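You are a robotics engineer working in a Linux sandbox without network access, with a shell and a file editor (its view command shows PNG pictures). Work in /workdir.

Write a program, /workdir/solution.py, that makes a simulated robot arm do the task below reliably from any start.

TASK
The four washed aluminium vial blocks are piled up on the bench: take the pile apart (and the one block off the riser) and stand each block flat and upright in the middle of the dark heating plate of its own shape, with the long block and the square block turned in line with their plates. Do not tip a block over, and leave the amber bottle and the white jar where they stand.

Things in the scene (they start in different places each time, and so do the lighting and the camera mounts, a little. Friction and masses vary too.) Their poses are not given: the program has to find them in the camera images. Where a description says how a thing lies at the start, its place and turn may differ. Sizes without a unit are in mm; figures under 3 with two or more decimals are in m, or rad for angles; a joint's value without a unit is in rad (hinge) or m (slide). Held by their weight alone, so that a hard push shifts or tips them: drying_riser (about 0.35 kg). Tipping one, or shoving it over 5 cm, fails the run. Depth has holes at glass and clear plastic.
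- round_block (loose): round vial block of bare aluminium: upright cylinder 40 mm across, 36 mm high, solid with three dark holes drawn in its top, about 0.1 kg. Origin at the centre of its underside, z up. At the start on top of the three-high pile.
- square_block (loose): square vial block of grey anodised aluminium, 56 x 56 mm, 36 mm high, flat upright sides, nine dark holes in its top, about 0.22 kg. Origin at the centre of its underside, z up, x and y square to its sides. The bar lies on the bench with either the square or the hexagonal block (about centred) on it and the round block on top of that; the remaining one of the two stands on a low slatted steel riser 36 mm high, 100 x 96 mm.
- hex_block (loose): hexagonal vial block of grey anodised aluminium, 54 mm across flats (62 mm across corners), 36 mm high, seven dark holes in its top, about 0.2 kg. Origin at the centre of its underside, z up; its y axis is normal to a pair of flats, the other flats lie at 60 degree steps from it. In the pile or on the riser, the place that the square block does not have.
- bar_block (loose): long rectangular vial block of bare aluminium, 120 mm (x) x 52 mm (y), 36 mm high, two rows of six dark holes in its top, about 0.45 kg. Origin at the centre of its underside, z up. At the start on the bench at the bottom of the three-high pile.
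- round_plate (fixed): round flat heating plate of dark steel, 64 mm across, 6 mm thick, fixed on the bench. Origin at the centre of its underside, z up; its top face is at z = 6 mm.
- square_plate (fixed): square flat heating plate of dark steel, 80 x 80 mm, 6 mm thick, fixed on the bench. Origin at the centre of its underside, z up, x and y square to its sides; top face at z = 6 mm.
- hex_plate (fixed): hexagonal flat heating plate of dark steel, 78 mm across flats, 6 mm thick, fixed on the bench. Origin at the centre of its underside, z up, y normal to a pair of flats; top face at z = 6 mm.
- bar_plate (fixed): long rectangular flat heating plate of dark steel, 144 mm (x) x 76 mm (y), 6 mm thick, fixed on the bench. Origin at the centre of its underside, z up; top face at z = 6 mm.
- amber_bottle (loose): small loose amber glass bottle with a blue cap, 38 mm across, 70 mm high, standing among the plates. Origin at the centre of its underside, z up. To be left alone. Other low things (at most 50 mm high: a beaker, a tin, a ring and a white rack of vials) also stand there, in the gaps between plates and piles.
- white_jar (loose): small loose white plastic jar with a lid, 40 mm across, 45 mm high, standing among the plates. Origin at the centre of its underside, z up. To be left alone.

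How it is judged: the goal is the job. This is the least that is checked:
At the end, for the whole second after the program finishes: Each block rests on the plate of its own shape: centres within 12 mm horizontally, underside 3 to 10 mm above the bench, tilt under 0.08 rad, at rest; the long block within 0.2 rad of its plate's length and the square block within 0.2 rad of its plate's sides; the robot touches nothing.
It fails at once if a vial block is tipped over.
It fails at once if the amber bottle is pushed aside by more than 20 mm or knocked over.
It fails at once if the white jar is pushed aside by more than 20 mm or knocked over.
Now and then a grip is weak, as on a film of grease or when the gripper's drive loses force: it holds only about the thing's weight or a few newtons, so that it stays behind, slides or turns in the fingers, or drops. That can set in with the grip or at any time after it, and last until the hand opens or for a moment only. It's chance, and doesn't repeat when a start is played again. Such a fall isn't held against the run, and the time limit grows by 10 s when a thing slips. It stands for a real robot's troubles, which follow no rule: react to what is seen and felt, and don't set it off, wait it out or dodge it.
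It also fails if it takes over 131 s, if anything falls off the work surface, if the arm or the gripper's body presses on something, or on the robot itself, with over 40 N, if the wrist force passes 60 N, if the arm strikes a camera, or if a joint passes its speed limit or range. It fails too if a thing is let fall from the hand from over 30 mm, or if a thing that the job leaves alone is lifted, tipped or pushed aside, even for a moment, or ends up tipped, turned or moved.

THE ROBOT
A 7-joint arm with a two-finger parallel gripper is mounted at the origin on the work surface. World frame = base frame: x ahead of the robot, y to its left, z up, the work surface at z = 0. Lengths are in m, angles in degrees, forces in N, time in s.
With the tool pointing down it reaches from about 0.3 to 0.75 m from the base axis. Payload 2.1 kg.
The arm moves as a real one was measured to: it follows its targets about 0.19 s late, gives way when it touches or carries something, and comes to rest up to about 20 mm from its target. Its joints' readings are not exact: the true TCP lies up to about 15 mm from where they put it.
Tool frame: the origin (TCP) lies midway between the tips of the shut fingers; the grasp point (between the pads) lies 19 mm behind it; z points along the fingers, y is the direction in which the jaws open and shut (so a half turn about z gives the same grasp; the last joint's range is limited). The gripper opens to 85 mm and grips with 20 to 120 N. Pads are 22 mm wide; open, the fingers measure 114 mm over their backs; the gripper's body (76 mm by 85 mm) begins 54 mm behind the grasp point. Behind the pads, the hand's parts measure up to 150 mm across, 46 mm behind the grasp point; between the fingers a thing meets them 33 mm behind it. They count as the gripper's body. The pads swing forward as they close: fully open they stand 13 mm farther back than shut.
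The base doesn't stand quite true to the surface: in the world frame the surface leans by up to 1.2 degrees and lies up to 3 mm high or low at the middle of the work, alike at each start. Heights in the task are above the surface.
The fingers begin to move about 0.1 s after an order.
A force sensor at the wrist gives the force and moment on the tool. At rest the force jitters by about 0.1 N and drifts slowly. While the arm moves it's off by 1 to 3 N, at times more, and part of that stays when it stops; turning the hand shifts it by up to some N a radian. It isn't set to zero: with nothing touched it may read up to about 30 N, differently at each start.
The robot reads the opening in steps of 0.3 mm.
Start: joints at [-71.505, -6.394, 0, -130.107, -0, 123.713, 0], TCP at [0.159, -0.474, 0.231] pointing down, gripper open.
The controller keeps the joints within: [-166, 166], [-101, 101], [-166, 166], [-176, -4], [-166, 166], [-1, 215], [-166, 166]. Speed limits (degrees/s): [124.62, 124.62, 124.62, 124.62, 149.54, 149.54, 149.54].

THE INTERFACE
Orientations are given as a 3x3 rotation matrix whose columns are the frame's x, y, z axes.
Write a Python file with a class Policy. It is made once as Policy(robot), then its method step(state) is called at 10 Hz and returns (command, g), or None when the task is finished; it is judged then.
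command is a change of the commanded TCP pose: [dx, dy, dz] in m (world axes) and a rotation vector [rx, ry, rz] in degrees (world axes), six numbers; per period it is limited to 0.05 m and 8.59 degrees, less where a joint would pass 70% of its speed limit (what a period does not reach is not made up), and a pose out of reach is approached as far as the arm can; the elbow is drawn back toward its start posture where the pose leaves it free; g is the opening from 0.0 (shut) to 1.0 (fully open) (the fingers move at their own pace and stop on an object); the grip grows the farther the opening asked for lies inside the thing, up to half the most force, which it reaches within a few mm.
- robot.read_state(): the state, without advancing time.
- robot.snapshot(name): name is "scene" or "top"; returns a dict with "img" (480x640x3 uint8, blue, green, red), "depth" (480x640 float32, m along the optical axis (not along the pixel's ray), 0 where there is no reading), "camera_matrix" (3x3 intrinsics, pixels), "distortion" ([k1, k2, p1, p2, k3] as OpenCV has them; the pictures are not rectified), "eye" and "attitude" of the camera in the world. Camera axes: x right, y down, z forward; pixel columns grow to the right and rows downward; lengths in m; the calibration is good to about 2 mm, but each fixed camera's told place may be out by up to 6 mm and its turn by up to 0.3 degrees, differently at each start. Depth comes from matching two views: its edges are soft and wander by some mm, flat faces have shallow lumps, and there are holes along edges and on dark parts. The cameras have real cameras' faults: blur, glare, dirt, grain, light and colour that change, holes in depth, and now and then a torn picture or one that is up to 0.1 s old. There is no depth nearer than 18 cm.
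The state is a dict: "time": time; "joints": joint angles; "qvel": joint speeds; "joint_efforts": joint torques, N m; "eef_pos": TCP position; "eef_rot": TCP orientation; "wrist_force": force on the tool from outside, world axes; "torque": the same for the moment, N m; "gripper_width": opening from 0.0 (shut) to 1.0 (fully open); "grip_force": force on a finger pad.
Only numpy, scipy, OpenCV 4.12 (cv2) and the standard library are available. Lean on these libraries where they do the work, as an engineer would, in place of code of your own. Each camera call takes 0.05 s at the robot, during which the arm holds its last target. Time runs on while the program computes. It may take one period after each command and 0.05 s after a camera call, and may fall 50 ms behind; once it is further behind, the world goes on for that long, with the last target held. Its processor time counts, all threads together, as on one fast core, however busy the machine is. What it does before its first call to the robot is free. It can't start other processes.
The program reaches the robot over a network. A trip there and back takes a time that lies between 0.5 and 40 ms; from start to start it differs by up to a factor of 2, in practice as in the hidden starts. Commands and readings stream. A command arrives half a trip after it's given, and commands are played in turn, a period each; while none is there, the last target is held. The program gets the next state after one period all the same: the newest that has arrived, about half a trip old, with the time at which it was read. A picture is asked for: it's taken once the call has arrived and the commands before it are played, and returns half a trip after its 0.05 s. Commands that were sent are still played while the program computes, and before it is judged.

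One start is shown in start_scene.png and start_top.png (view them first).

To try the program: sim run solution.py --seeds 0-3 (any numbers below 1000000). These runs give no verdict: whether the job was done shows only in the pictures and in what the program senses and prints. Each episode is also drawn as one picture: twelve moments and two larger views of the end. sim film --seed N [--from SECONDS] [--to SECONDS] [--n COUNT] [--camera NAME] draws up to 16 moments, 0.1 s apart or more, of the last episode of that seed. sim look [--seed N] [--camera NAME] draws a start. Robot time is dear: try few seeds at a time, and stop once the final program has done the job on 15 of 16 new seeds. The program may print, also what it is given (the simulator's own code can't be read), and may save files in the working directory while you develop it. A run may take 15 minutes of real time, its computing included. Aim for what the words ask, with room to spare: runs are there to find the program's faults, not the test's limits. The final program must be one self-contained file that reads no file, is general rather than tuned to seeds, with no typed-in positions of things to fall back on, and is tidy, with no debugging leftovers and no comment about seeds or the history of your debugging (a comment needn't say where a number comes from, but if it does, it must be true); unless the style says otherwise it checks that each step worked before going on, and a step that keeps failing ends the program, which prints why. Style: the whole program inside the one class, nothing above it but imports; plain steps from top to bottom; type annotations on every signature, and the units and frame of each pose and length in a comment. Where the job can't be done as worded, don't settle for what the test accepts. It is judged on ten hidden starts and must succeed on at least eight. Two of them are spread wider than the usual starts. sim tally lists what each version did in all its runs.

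View /workdir/start_scene.png

View /workdir/start_top.png

```bash
cd /workdir; ls -la; sim --help; sim run --help; sim look --help; sim film --help; nproc; python3 -c "import cv2,scipy,numpy;print(cv2.__version__,scipy.__version__,numpy.__version__)"; python3 -c "import matplotlib"
```

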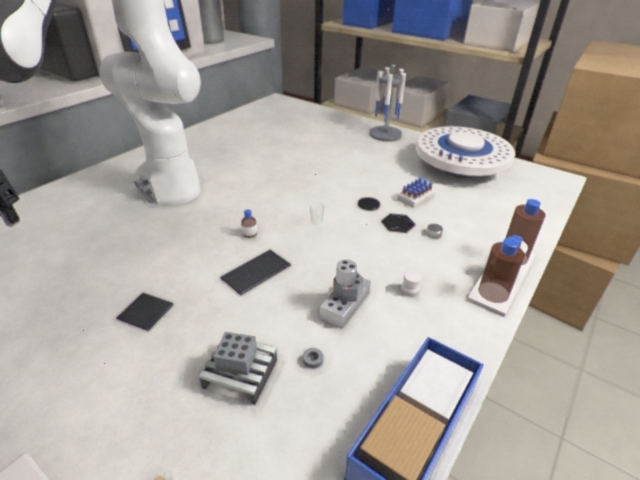

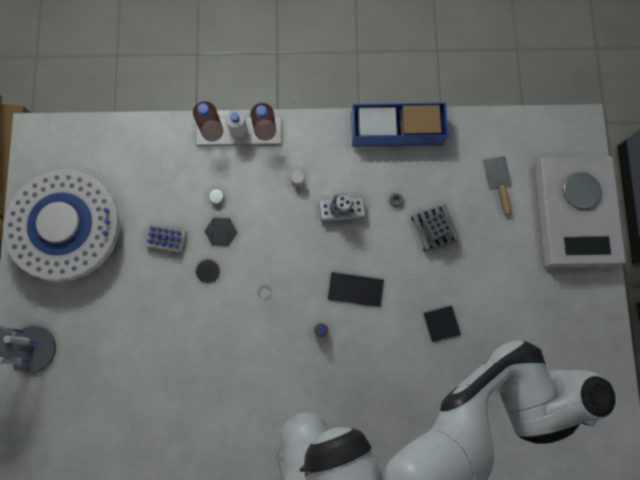

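```text
total 632
drwxr-xr-x  3 agent agent   4096 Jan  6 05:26 .
drwxr-xr-x 23 root  root    4096 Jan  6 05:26 ..
drwxr-xr-x  2 agent agent   4096 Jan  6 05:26 pics
-rw-r--r--  1 agent agent 362713 Jan  1  1970 start_scene.png
-rw-r--r--  1 agent agent 268187 Jan  1  1970 start_top.png
usage: sim [-h] {run,look,film,tally} ...

positional arguments:
  {run,look,film,tally}

options:
  -h, --help            show this help message and exit
usage: sim run [-h] [--seeds SEEDS] [--film] program

positional arguments:
  program

options:
  -h, --help     show this help message and exit
  --seeds SEEDS
  --film
usage: sim look [-h] [--seed SEED] [--camera CAMERA]

options:
  -h, --help       show this help message and exit
  --seed SEED
  --camera CAMERA
usage: sim film [-h] [--seed SEED] [--from START] [--to STOP] [--n N]
                [--camera CAMERA]

options:
  -h, --help       show this help message and exit
  --seed SEED
  --from START
  --to STOP
  --n N
  --camera CAMERA
4
4.12.0 1.16.1 2.3.5
Traceback (most recent call last):
  File "<string>", line 1, in <module>
    import matplotlib
ModuleNotFoundError: No module named 'matplotlib'
```

```bash
cd /workdir; mkdir -p dev data; cat > dev/cap.py <<'E'
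import numpy as np, pickle, time, os
class Policy:
    def __init__(s, robot):
        s.r=robot
    def step(s, st):
        d={'st':st,'scene':[],'top':[]}
        for i in range(5):
            for n in ('top','scene'):
                d[n].append(s.r.snapshot(n))
        k=len([f for f in os.listdir('/workdir/data') if f.startswith('cap')])
        tag='%08d'%(abs(d['top'][0]['eye'][0])*1e8%1e8)
        pickle.dump(d,open('/workdir/data/cap_%s.pkl'%tag,'wb'))
        print(tag,st, s.r.read_state()['time'])
        for n in ('top','scene'):
            print({k:v for k,v in d[n][0].items() if k not in('img','depth')})
        return None
E
time sim run dev/cap.py --seeds 0-1; ls data pics
```

```text
seed 0: ran (1.94 s)
  peaks (forces smoothed over 0.04 s; joint_speed as a share of its limit): {'wrist_N': 0.05, 'joint_speed': 0.0}
  printed:
    20033090 {'time': 0.0, 'joints': array([-7.15066017e+01, -6.10737794e+00,  2.79629608e-03, -1.30071444e+02,
           -2.98268333e-06,  1.23713100e+02,  2.76303977e-03]), 'qvel': array([-0.06767568, -0.04189567, -0.06217298,  0.00125967,  0.02163608,
            0.07856507,  0.0114618 ]), 'joint_efforts': array([  0.25766742, -27.28331687,   0.20403914,  22.6179743 ,
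             0.57263602,   2.49641292,  -0.04819426]), 'eef_pos': array([ 0.15854352, -0.47394341,  0.2290952 ]), 'eef_rot': array([[ 3.17192637e-01, -9.48360104e-01, -1.39453499e-03],
           [-9.48351014e-01, -3.17195703e-01,  4.15224595e-03],
           [-4.38016491e-03,  5.44682727e-06, -9.99990407e-01]]), 'wrist_force': array([  6.5727136 ,  12.80600714, -21.4611131 ]), 'torque': array([ 0.40403793, -0.02138482,  0.10959071]), 'grip_force': 0.0, 'gripper_width': 0.9984074941451989} 0.6333
    {'camera_matrix': array([[613.22666667,   0.        , 313.91333333],
           [  0.        , 613.08      , 242.42      ],
           [  0.        ,   0.        ,   1.        ]]), 'distortion': array([0., 0., 0., 0., 0.]), 'eye': array([0.2003309 , 0.00610213, 1.63008424]), 'attitude': array([[-0.01977153, -0.97699897,  0.21232545],
           [-0.99972342,  0.01661405, -0.01664497],
           [ 0.01273454, -0.21259582, -0.97705724]])}
    {'camera_matrix': array([[434.21,   0.  , 319.42],
           [  0.  , 433.64, 237.98],
           [  0.  ,   0.  ,   1.  ]]), 'distortion': array([-0.05131,  0.06301, -0.00028,  0.00131, -0.0217 ]), 'eye': array([ 0.96519284, -0.62826142,  0.68513321]), 'attitude': array([[ 0.82279061,  0.35000621, -0.44778483],
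           [ 0.56822202, -0.52295722,  0.63532628],
           [-0.01180417, -0.7771817 , -0.62916553]])}
seed 1: ran (2.0 s)
  peaks (forces smoothed over 0.04 s; joint_speed as a share of its limit): {'wrist_N': 0.05, 'joint_speed': 0.0}
  printed:
    18205624 {'time': 0.0, 'joints': array([-7.15048305e+01, -6.10575468e+00,  3.26134283e-04, -1.30073207e+02,
            4.97372922e-04,  1.23717785e+02, -7.37959946e-04]), 'qvel': array([-0.05866284, -0.0190063 ,  0.05541695,  0.05457916,  0.02937275,
            0.03178142,  0.02911958]), 'joint_efforts': array([  0.26064822, -27.26113682,   0.21470189,  22.64437717,
             0.59239372,   2.50493161,  -0.04854154]), 'eef_pos': array([ 0.15854202, -0.47395117,  0.22907424]), 'eef_rot': array([[ 3.17234702e-01, -9.48346060e-01, -1.37605619e-03],
           [-9.48337048e-01, -3.17237687e-01,  4.13452629e-03],
           [-4.35749861e-03, -6.65014952e-06, -9.99990506e-01]]), 'wrist_force': array([  1.95489159, -12.08481428,  -5.53070539]), 'torque': array([ 0.02566105, -0.01419472,  0.0282037 ]), 'grip_force': 0.0, 'gripper_width': 0.9984074941451989} 0.6917
    {'camera_matrix': array([[613.22666667,   0.        , 313.91333333],
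           [  0.        , 613.08      , 242.42      ],
           [  0.        ,   0.        ,   1.        ]]), 'distortion': array([0., 0., 0., 0., 0.]), 'eye': array([0.18205624, 0.01667951, 1.65174226]), 'attitude': array([[-0.03424503, -0.97565816,  0.21660662],
           [-0.99939229,  0.03201953, -0.01377658],
           [ 0.00650559, -0.21694677, -0.97616176]])}
    {'camera_matrix': array([[434.21,   0.  , 319.42],
           [  0.  , 433.64, 237.98],
           [  0.  ,   0.  ,   1.  ]]), 'distortion': array([-0.05131,  0.06301, -0.00028,  0.00131, -0.0217 ]), 'eye': array([ 0.96819155, -0.65247836,  0.6486572 ]), 'attitude': array([[ 0.83024057,  0.32737198, -0.45114098],
           [ 0.55736553, -0.49723752,  0.66490489],
           [-0.00665299, -0.80348145, -0.59529262]])}
2 run
data:
cap_18205624.pkl
cap_20033090.pkl

pics:

real	0m8.349s
user	0m0.030s
sys	0m0.004s
```

```bash
cd /workdir; sed -i 's/print(tag,st.*/print(tag)/; /print({k/d' dev/cap.py; python3 - <<'E'
s=open('dev/cap.py').read().replace("        for n in ('top','scene'):\n        return","        return")
open('dev/cap.py','w').write(s)
E
sim run dev/cap.py --seeds 2-13 | grep -v peaks | tr '\n' ' '; ls -a . pics
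cat > dev/v.py <<'E'
import numpy as np,pickle,glob,cv2
fs=sorted(glob.glob('data/cap*'))
for n in('top','scene'):
    ims=[pickle.load(open(f,'rb'))[n][0]['img'] for f in fs[:12]]
    if n=='top': ims=[i[80:400,80:560] for i in ims]
    else: ims=[cv2.resize(i[120:480,60:600],(480,320)) for i in ims]
    cv2.imwrite('pics/all_%s.png'%n,np.vstack([np.hstack(ims[i:i+3]) for i in range(0,12,3)]))
E
python3 dev/v.py
```

View /workdir/pics/all_top.png

View /workdir/pics/all_scene.png

```text
seed 2: ran (1.99 s)   printed:     19336029 seed 3: ran (1.97 s)   printed:     20743468 seed 4: ran (1.99 s)   printed:     18461077 seed 5: ran (2.04 s)   printed:     19376841 seed 6: ran (1.98 s)   printed:     22065630 seed 7: ran (1.97 s)   printed:     18105631 seed 8: ran (2.02 s)   printed:     21335151 seed 9: ran (1.99 s)   printed:     19333328 seed 10: ran (2.01 s)   printed:     21987067 seed 11: ran (2.0 s)   printed:     18996182 seed 12: ran (1.94 s)   printed:     20137756 seed 13: ran (1.96 s)   printed:     21803262 12 run .:
.
..
data
dev
pics
start_scene.png
start_top.png

pics:
.
..
```

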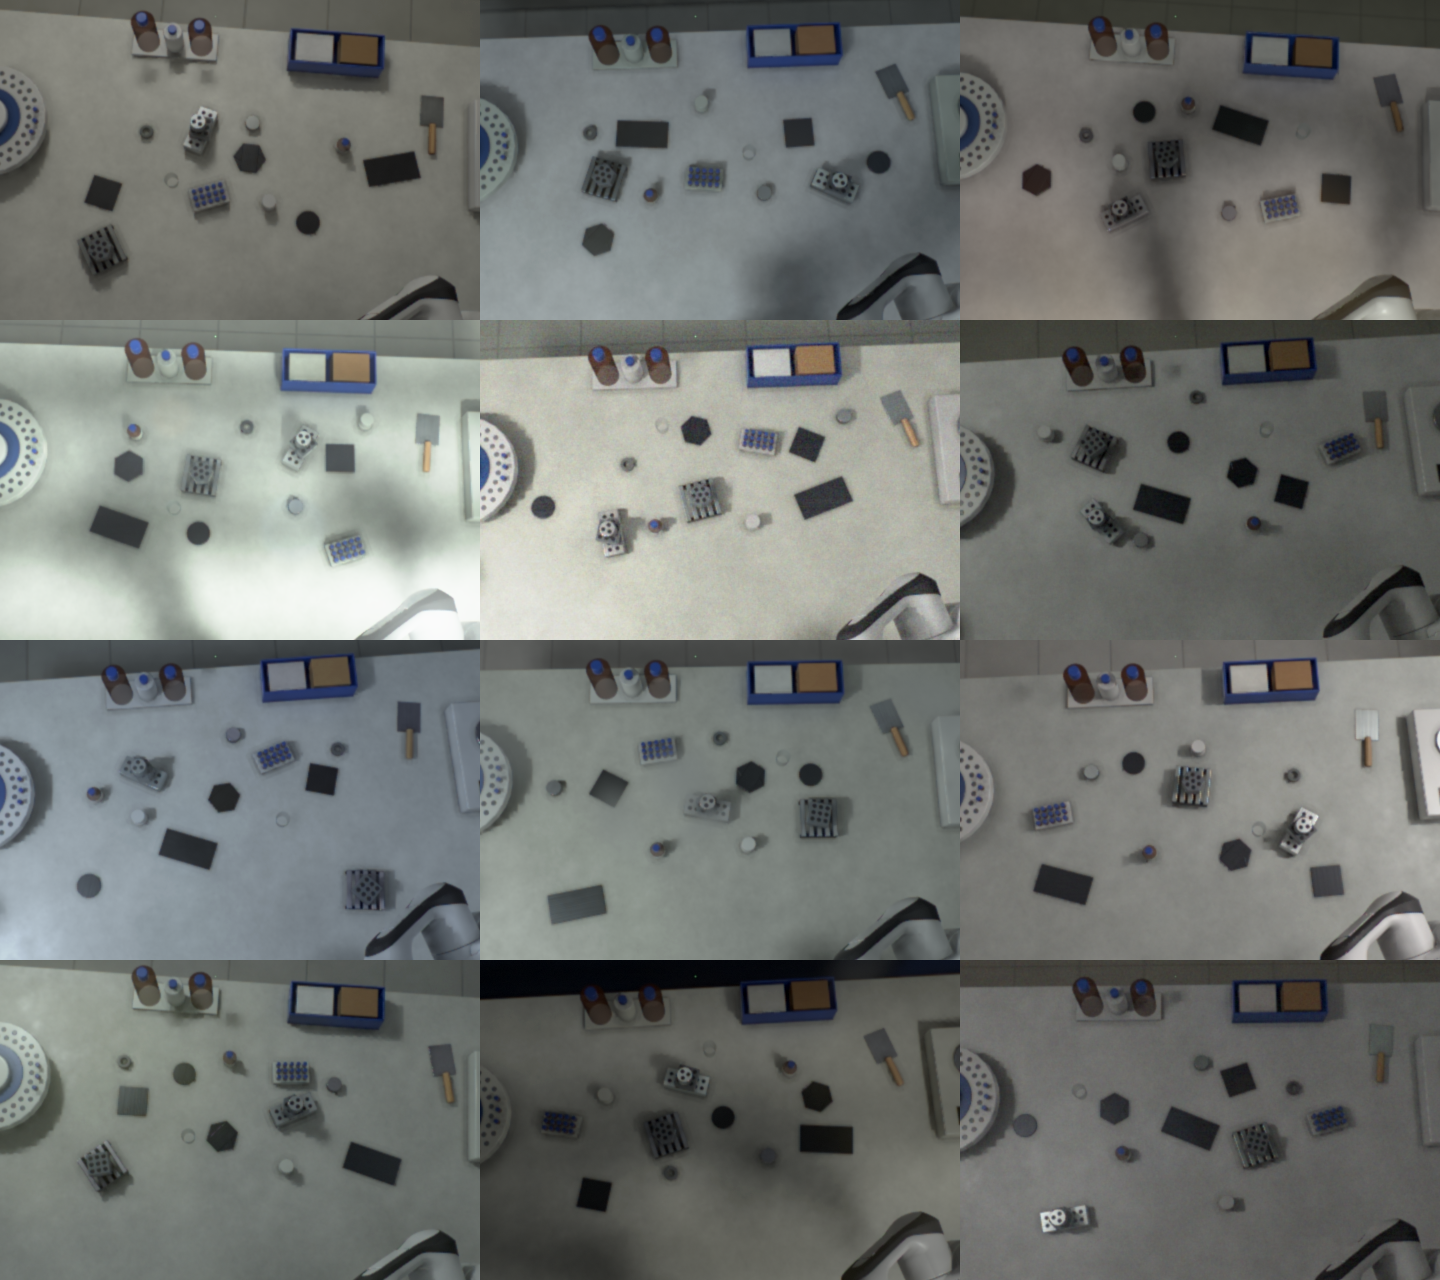

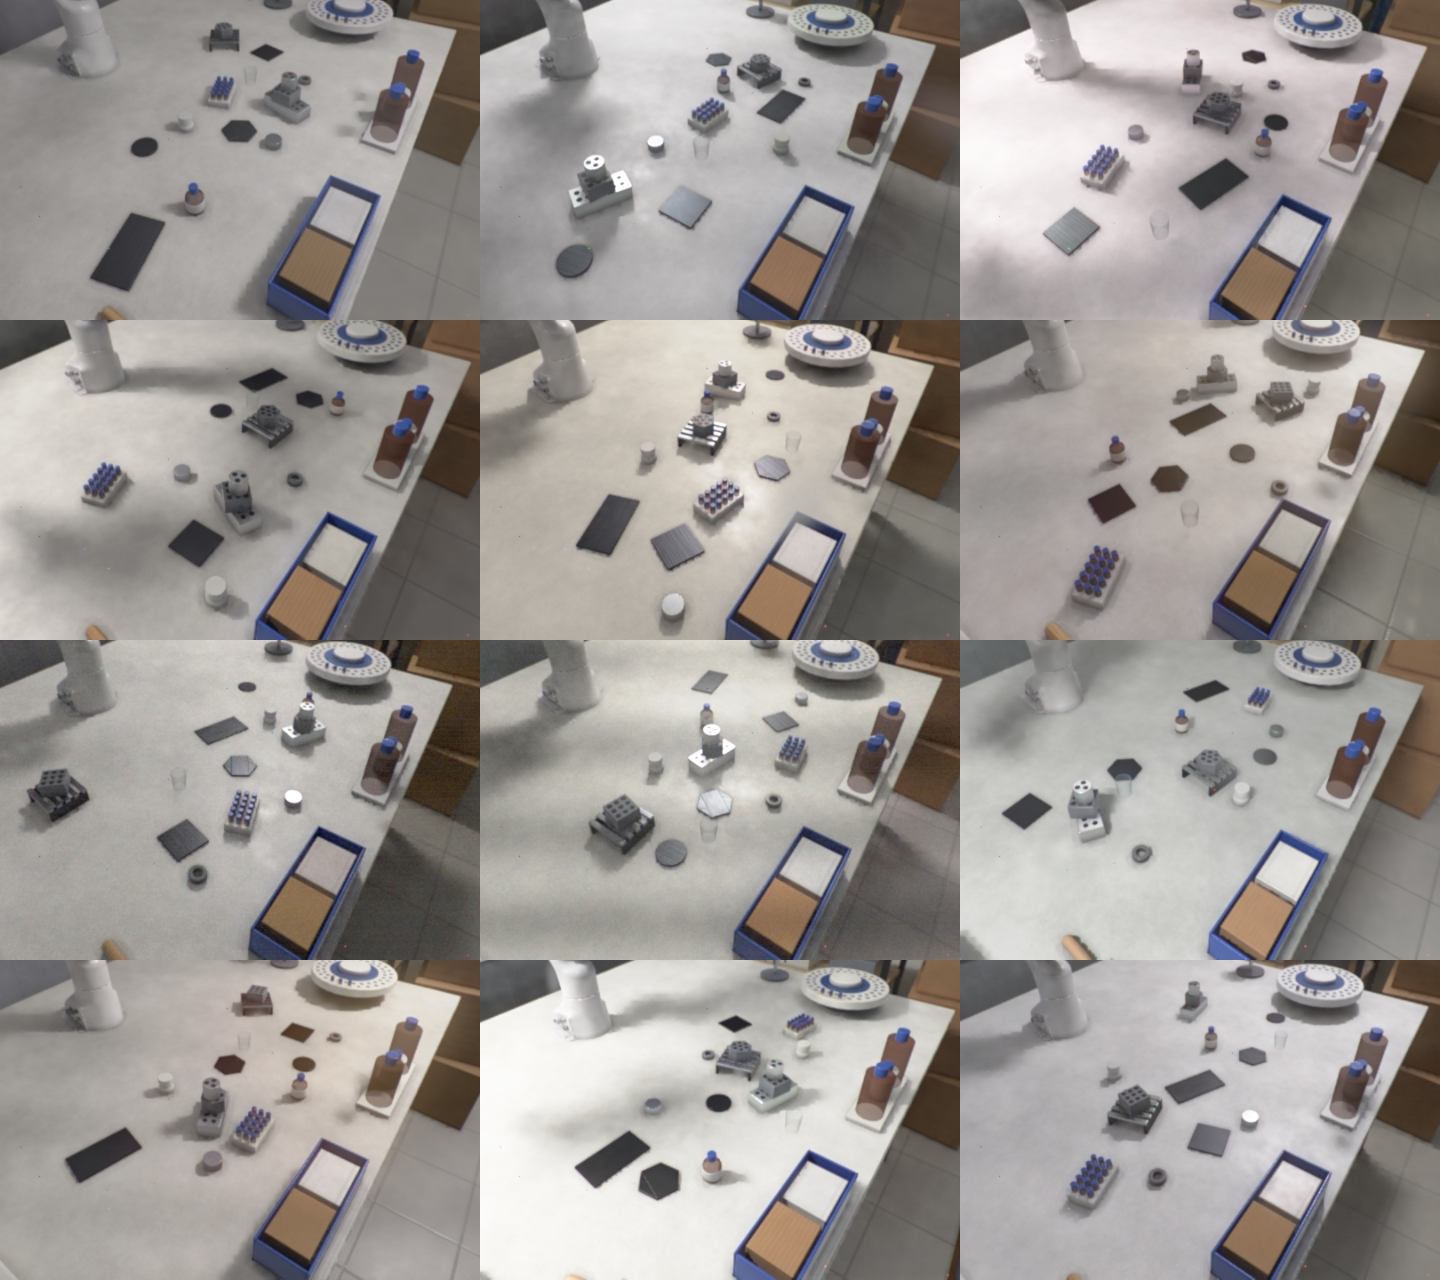

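```bash
cd /workdir; cat > dev/c.py <<'E'
import numpy as np,pickle,glob,cv2
fs=sorted(glob.glob('/workdir/data/cap*'))
def cloud(s,depth=None):
    d=s['depth'] if depth is None else depth
    u,v=np.meshgrid(np.arange(640.),np.arange(480.))
    n=cv2.undistortPoints(np.stack([u,v],-1).reshape(-1,1,2),s['camera_matrix'],s['distortion']).reshape(480,640,2)
    r=np.dstack([n,np.ones((480,640))])@s['attitude'].T
    return s['eye']+r*d[...,None],d>0
def plane(P,ok):
    m=ok&(P[...,0]>.25)&(P[...,0]<.75)&(abs(P[...,1])<.5)&(abs(P[...,2])<.04)
    p=P[m];A=np.c_[p[:,:2]-[.5,0],np.ones(len(p))];k=np.ones(len(p),bool)
    for t in(.015,.008,.005,.004):
        c=np.linalg.lstsq(A[k],p[k,2],rcond=None)[0];r=p[:,2]-A@c;k=abs(r)<t
    return c,r[k].std()
def height(P,c): return P[...,2]-(P[...,0]-.5)*c[0]-P[...,1]*c[1]-c[2]
E
cat > dev/v2.py <<'E'
from c import *
rows=[]
for i,f in enumerate(fs):
    d=pickle.load(open(f,'rb'));row=[]
    for n in('top','scene'):
        D=np.array([s['depth'] for s in d[n]]);cnt=(D>0).sum(0);M=D.sum(0)/np.maximum(cnt,1)
        for dd in (D[0],M):
            P,ok=cloud(d[n][0],dd);c,sd=plane(P,ok)
            h=height(P,c);im=cv2.applyColorMap(np.clip((h+.015)/.135*255,0,255).astype('u1'),cv2.COLORMAP_TURBO);im[~ok]=0
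            row.append(cv2.resize(im[130:370,140:500],(720,480),interpolation=0) if n=='top' else cv2.resize(im[130:450,80:560],(720,480),interpolation=0))
            print(n,np.round(c*1000,1),round(sd*1000,2),end=' | ')
    print()
    if i==1: cv2.imwrite('pics/h.png',np.vstack([np.hstack(row[:2]),np.hstack(row[2:])]))
E
python3 dev/v2.py
```

View /workdir/pics/h.png

```text
top [ -1.3 -16.4   3.7] 2.24 | top [ -1.3 -15.1   3.9] 2.12 | scene [ -7.5 -13.8   9.4] 1.84 | scene [ -7.7 -14.2   9.3] 1.53 | 
top [-10.2 -12.3   1. ] 2.24 | top [ -7.6 -12.4   0.9] 2.18 | scene [ -4.6 -12.9   2.8] 1.81 | scene [ -4.6 -13.1   2.7] 1.58 | 
top [ -7.4 -13.8  -0.1] 2.23 | top [ -8.9 -13.6  -0.5] 2.14 | scene [ -8.4 -15.5   7.5] 1.86 | scene [ -8.4 -15.4   7.5] 1.6 | 
top [ -7.9 -16.6   1.3] 2.24 | top [ -7.1 -16.8   1.1] 2.14 | scene [ -7.8 -14.8   1.4] 1.89 | scene [ -7.7 -14.8   1.5] 1.67 | 
top [  0.5 -15.5   3.2] 2.24 | top [ -1.6 -16.    2.9] 2.14 | scene [ -1.6 -10.6   5.1] 1.86 | scene [ -1.8 -10.6   5.1] 1.62 | 
top [ -1.2 -12.8   6.5] 2.24 | top [ -1.5 -13.6   6.6] 2.13 | scene [-7.3 -9.7  1.1] 1.83 | scene [ -6.6 -10.    1. ] 1.6 | 
top [ -3.8 -13.9   0.2] 2.23 | top [ -6.  -14.5  -0.2] 2.17 | scene [ -8.  -17.5   1.9] 1.9 | scene [ -7.9 -17.7   1.7] 1.66 | 
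top [ -9.3 -13.3   5.6] 2.23 | top [ -7.8 -13.5   5.5] 2.15 | scene [-10.2 -10.1  14.1] 1.84 | scene [-10.  -10.3  14.1] 1.56 | 
top [ -5.8 -11.3  -4.5] 2.24 | top [ -5.1 -12.3  -4.5] 2.15 | scene [ -3.2 -16.9  -4.5] 1.86 | scene [ -3.4 -17.1  -4.5] 1.62 | 
top [ -5.6 -16.7  -1.7] 2.24 | top [ -7.1 -17.6  -2. ] 2.15 | scene [ -4.  -16.3   0.9] 1.88 | scene [ -4.2 -16.3   1. ] 1.63 | 
top [ -6.5 -17.7   6.3] 2.23 | top [ -7.1 -17.    6.1] 2.14 | scene [ -2.8 -18.4   1.9] 1.87 | scene [ -2.8 -18.5   1.8] 1.61 | 
top [  0.3 -16.   19. ] 2.23 | top [  3.1 -14.6  18.9] 2.12 | scene [ -3.9 -13.9   0.2] 1.92 | scene [ -3.5 -14.1   0.1] 1.68 | 
top [ -7.5 -11.    2.8] 2.22 | top [ -7.  -10.9   2.8] 2.14 | scene [ -1.9 -11.4   7.6] 1.81 | scene [ -2.  -11.2   7.7] 1.54 | 
top [ -7.7 -16.8  -5.2] 2.23 | top [ -8.3 -17.3  -5.2] 2.15 | scene [ -5.8 -12.    7.6] 1.85 | scene [ -5.9 -12.5   7.5] 1.58 |
```

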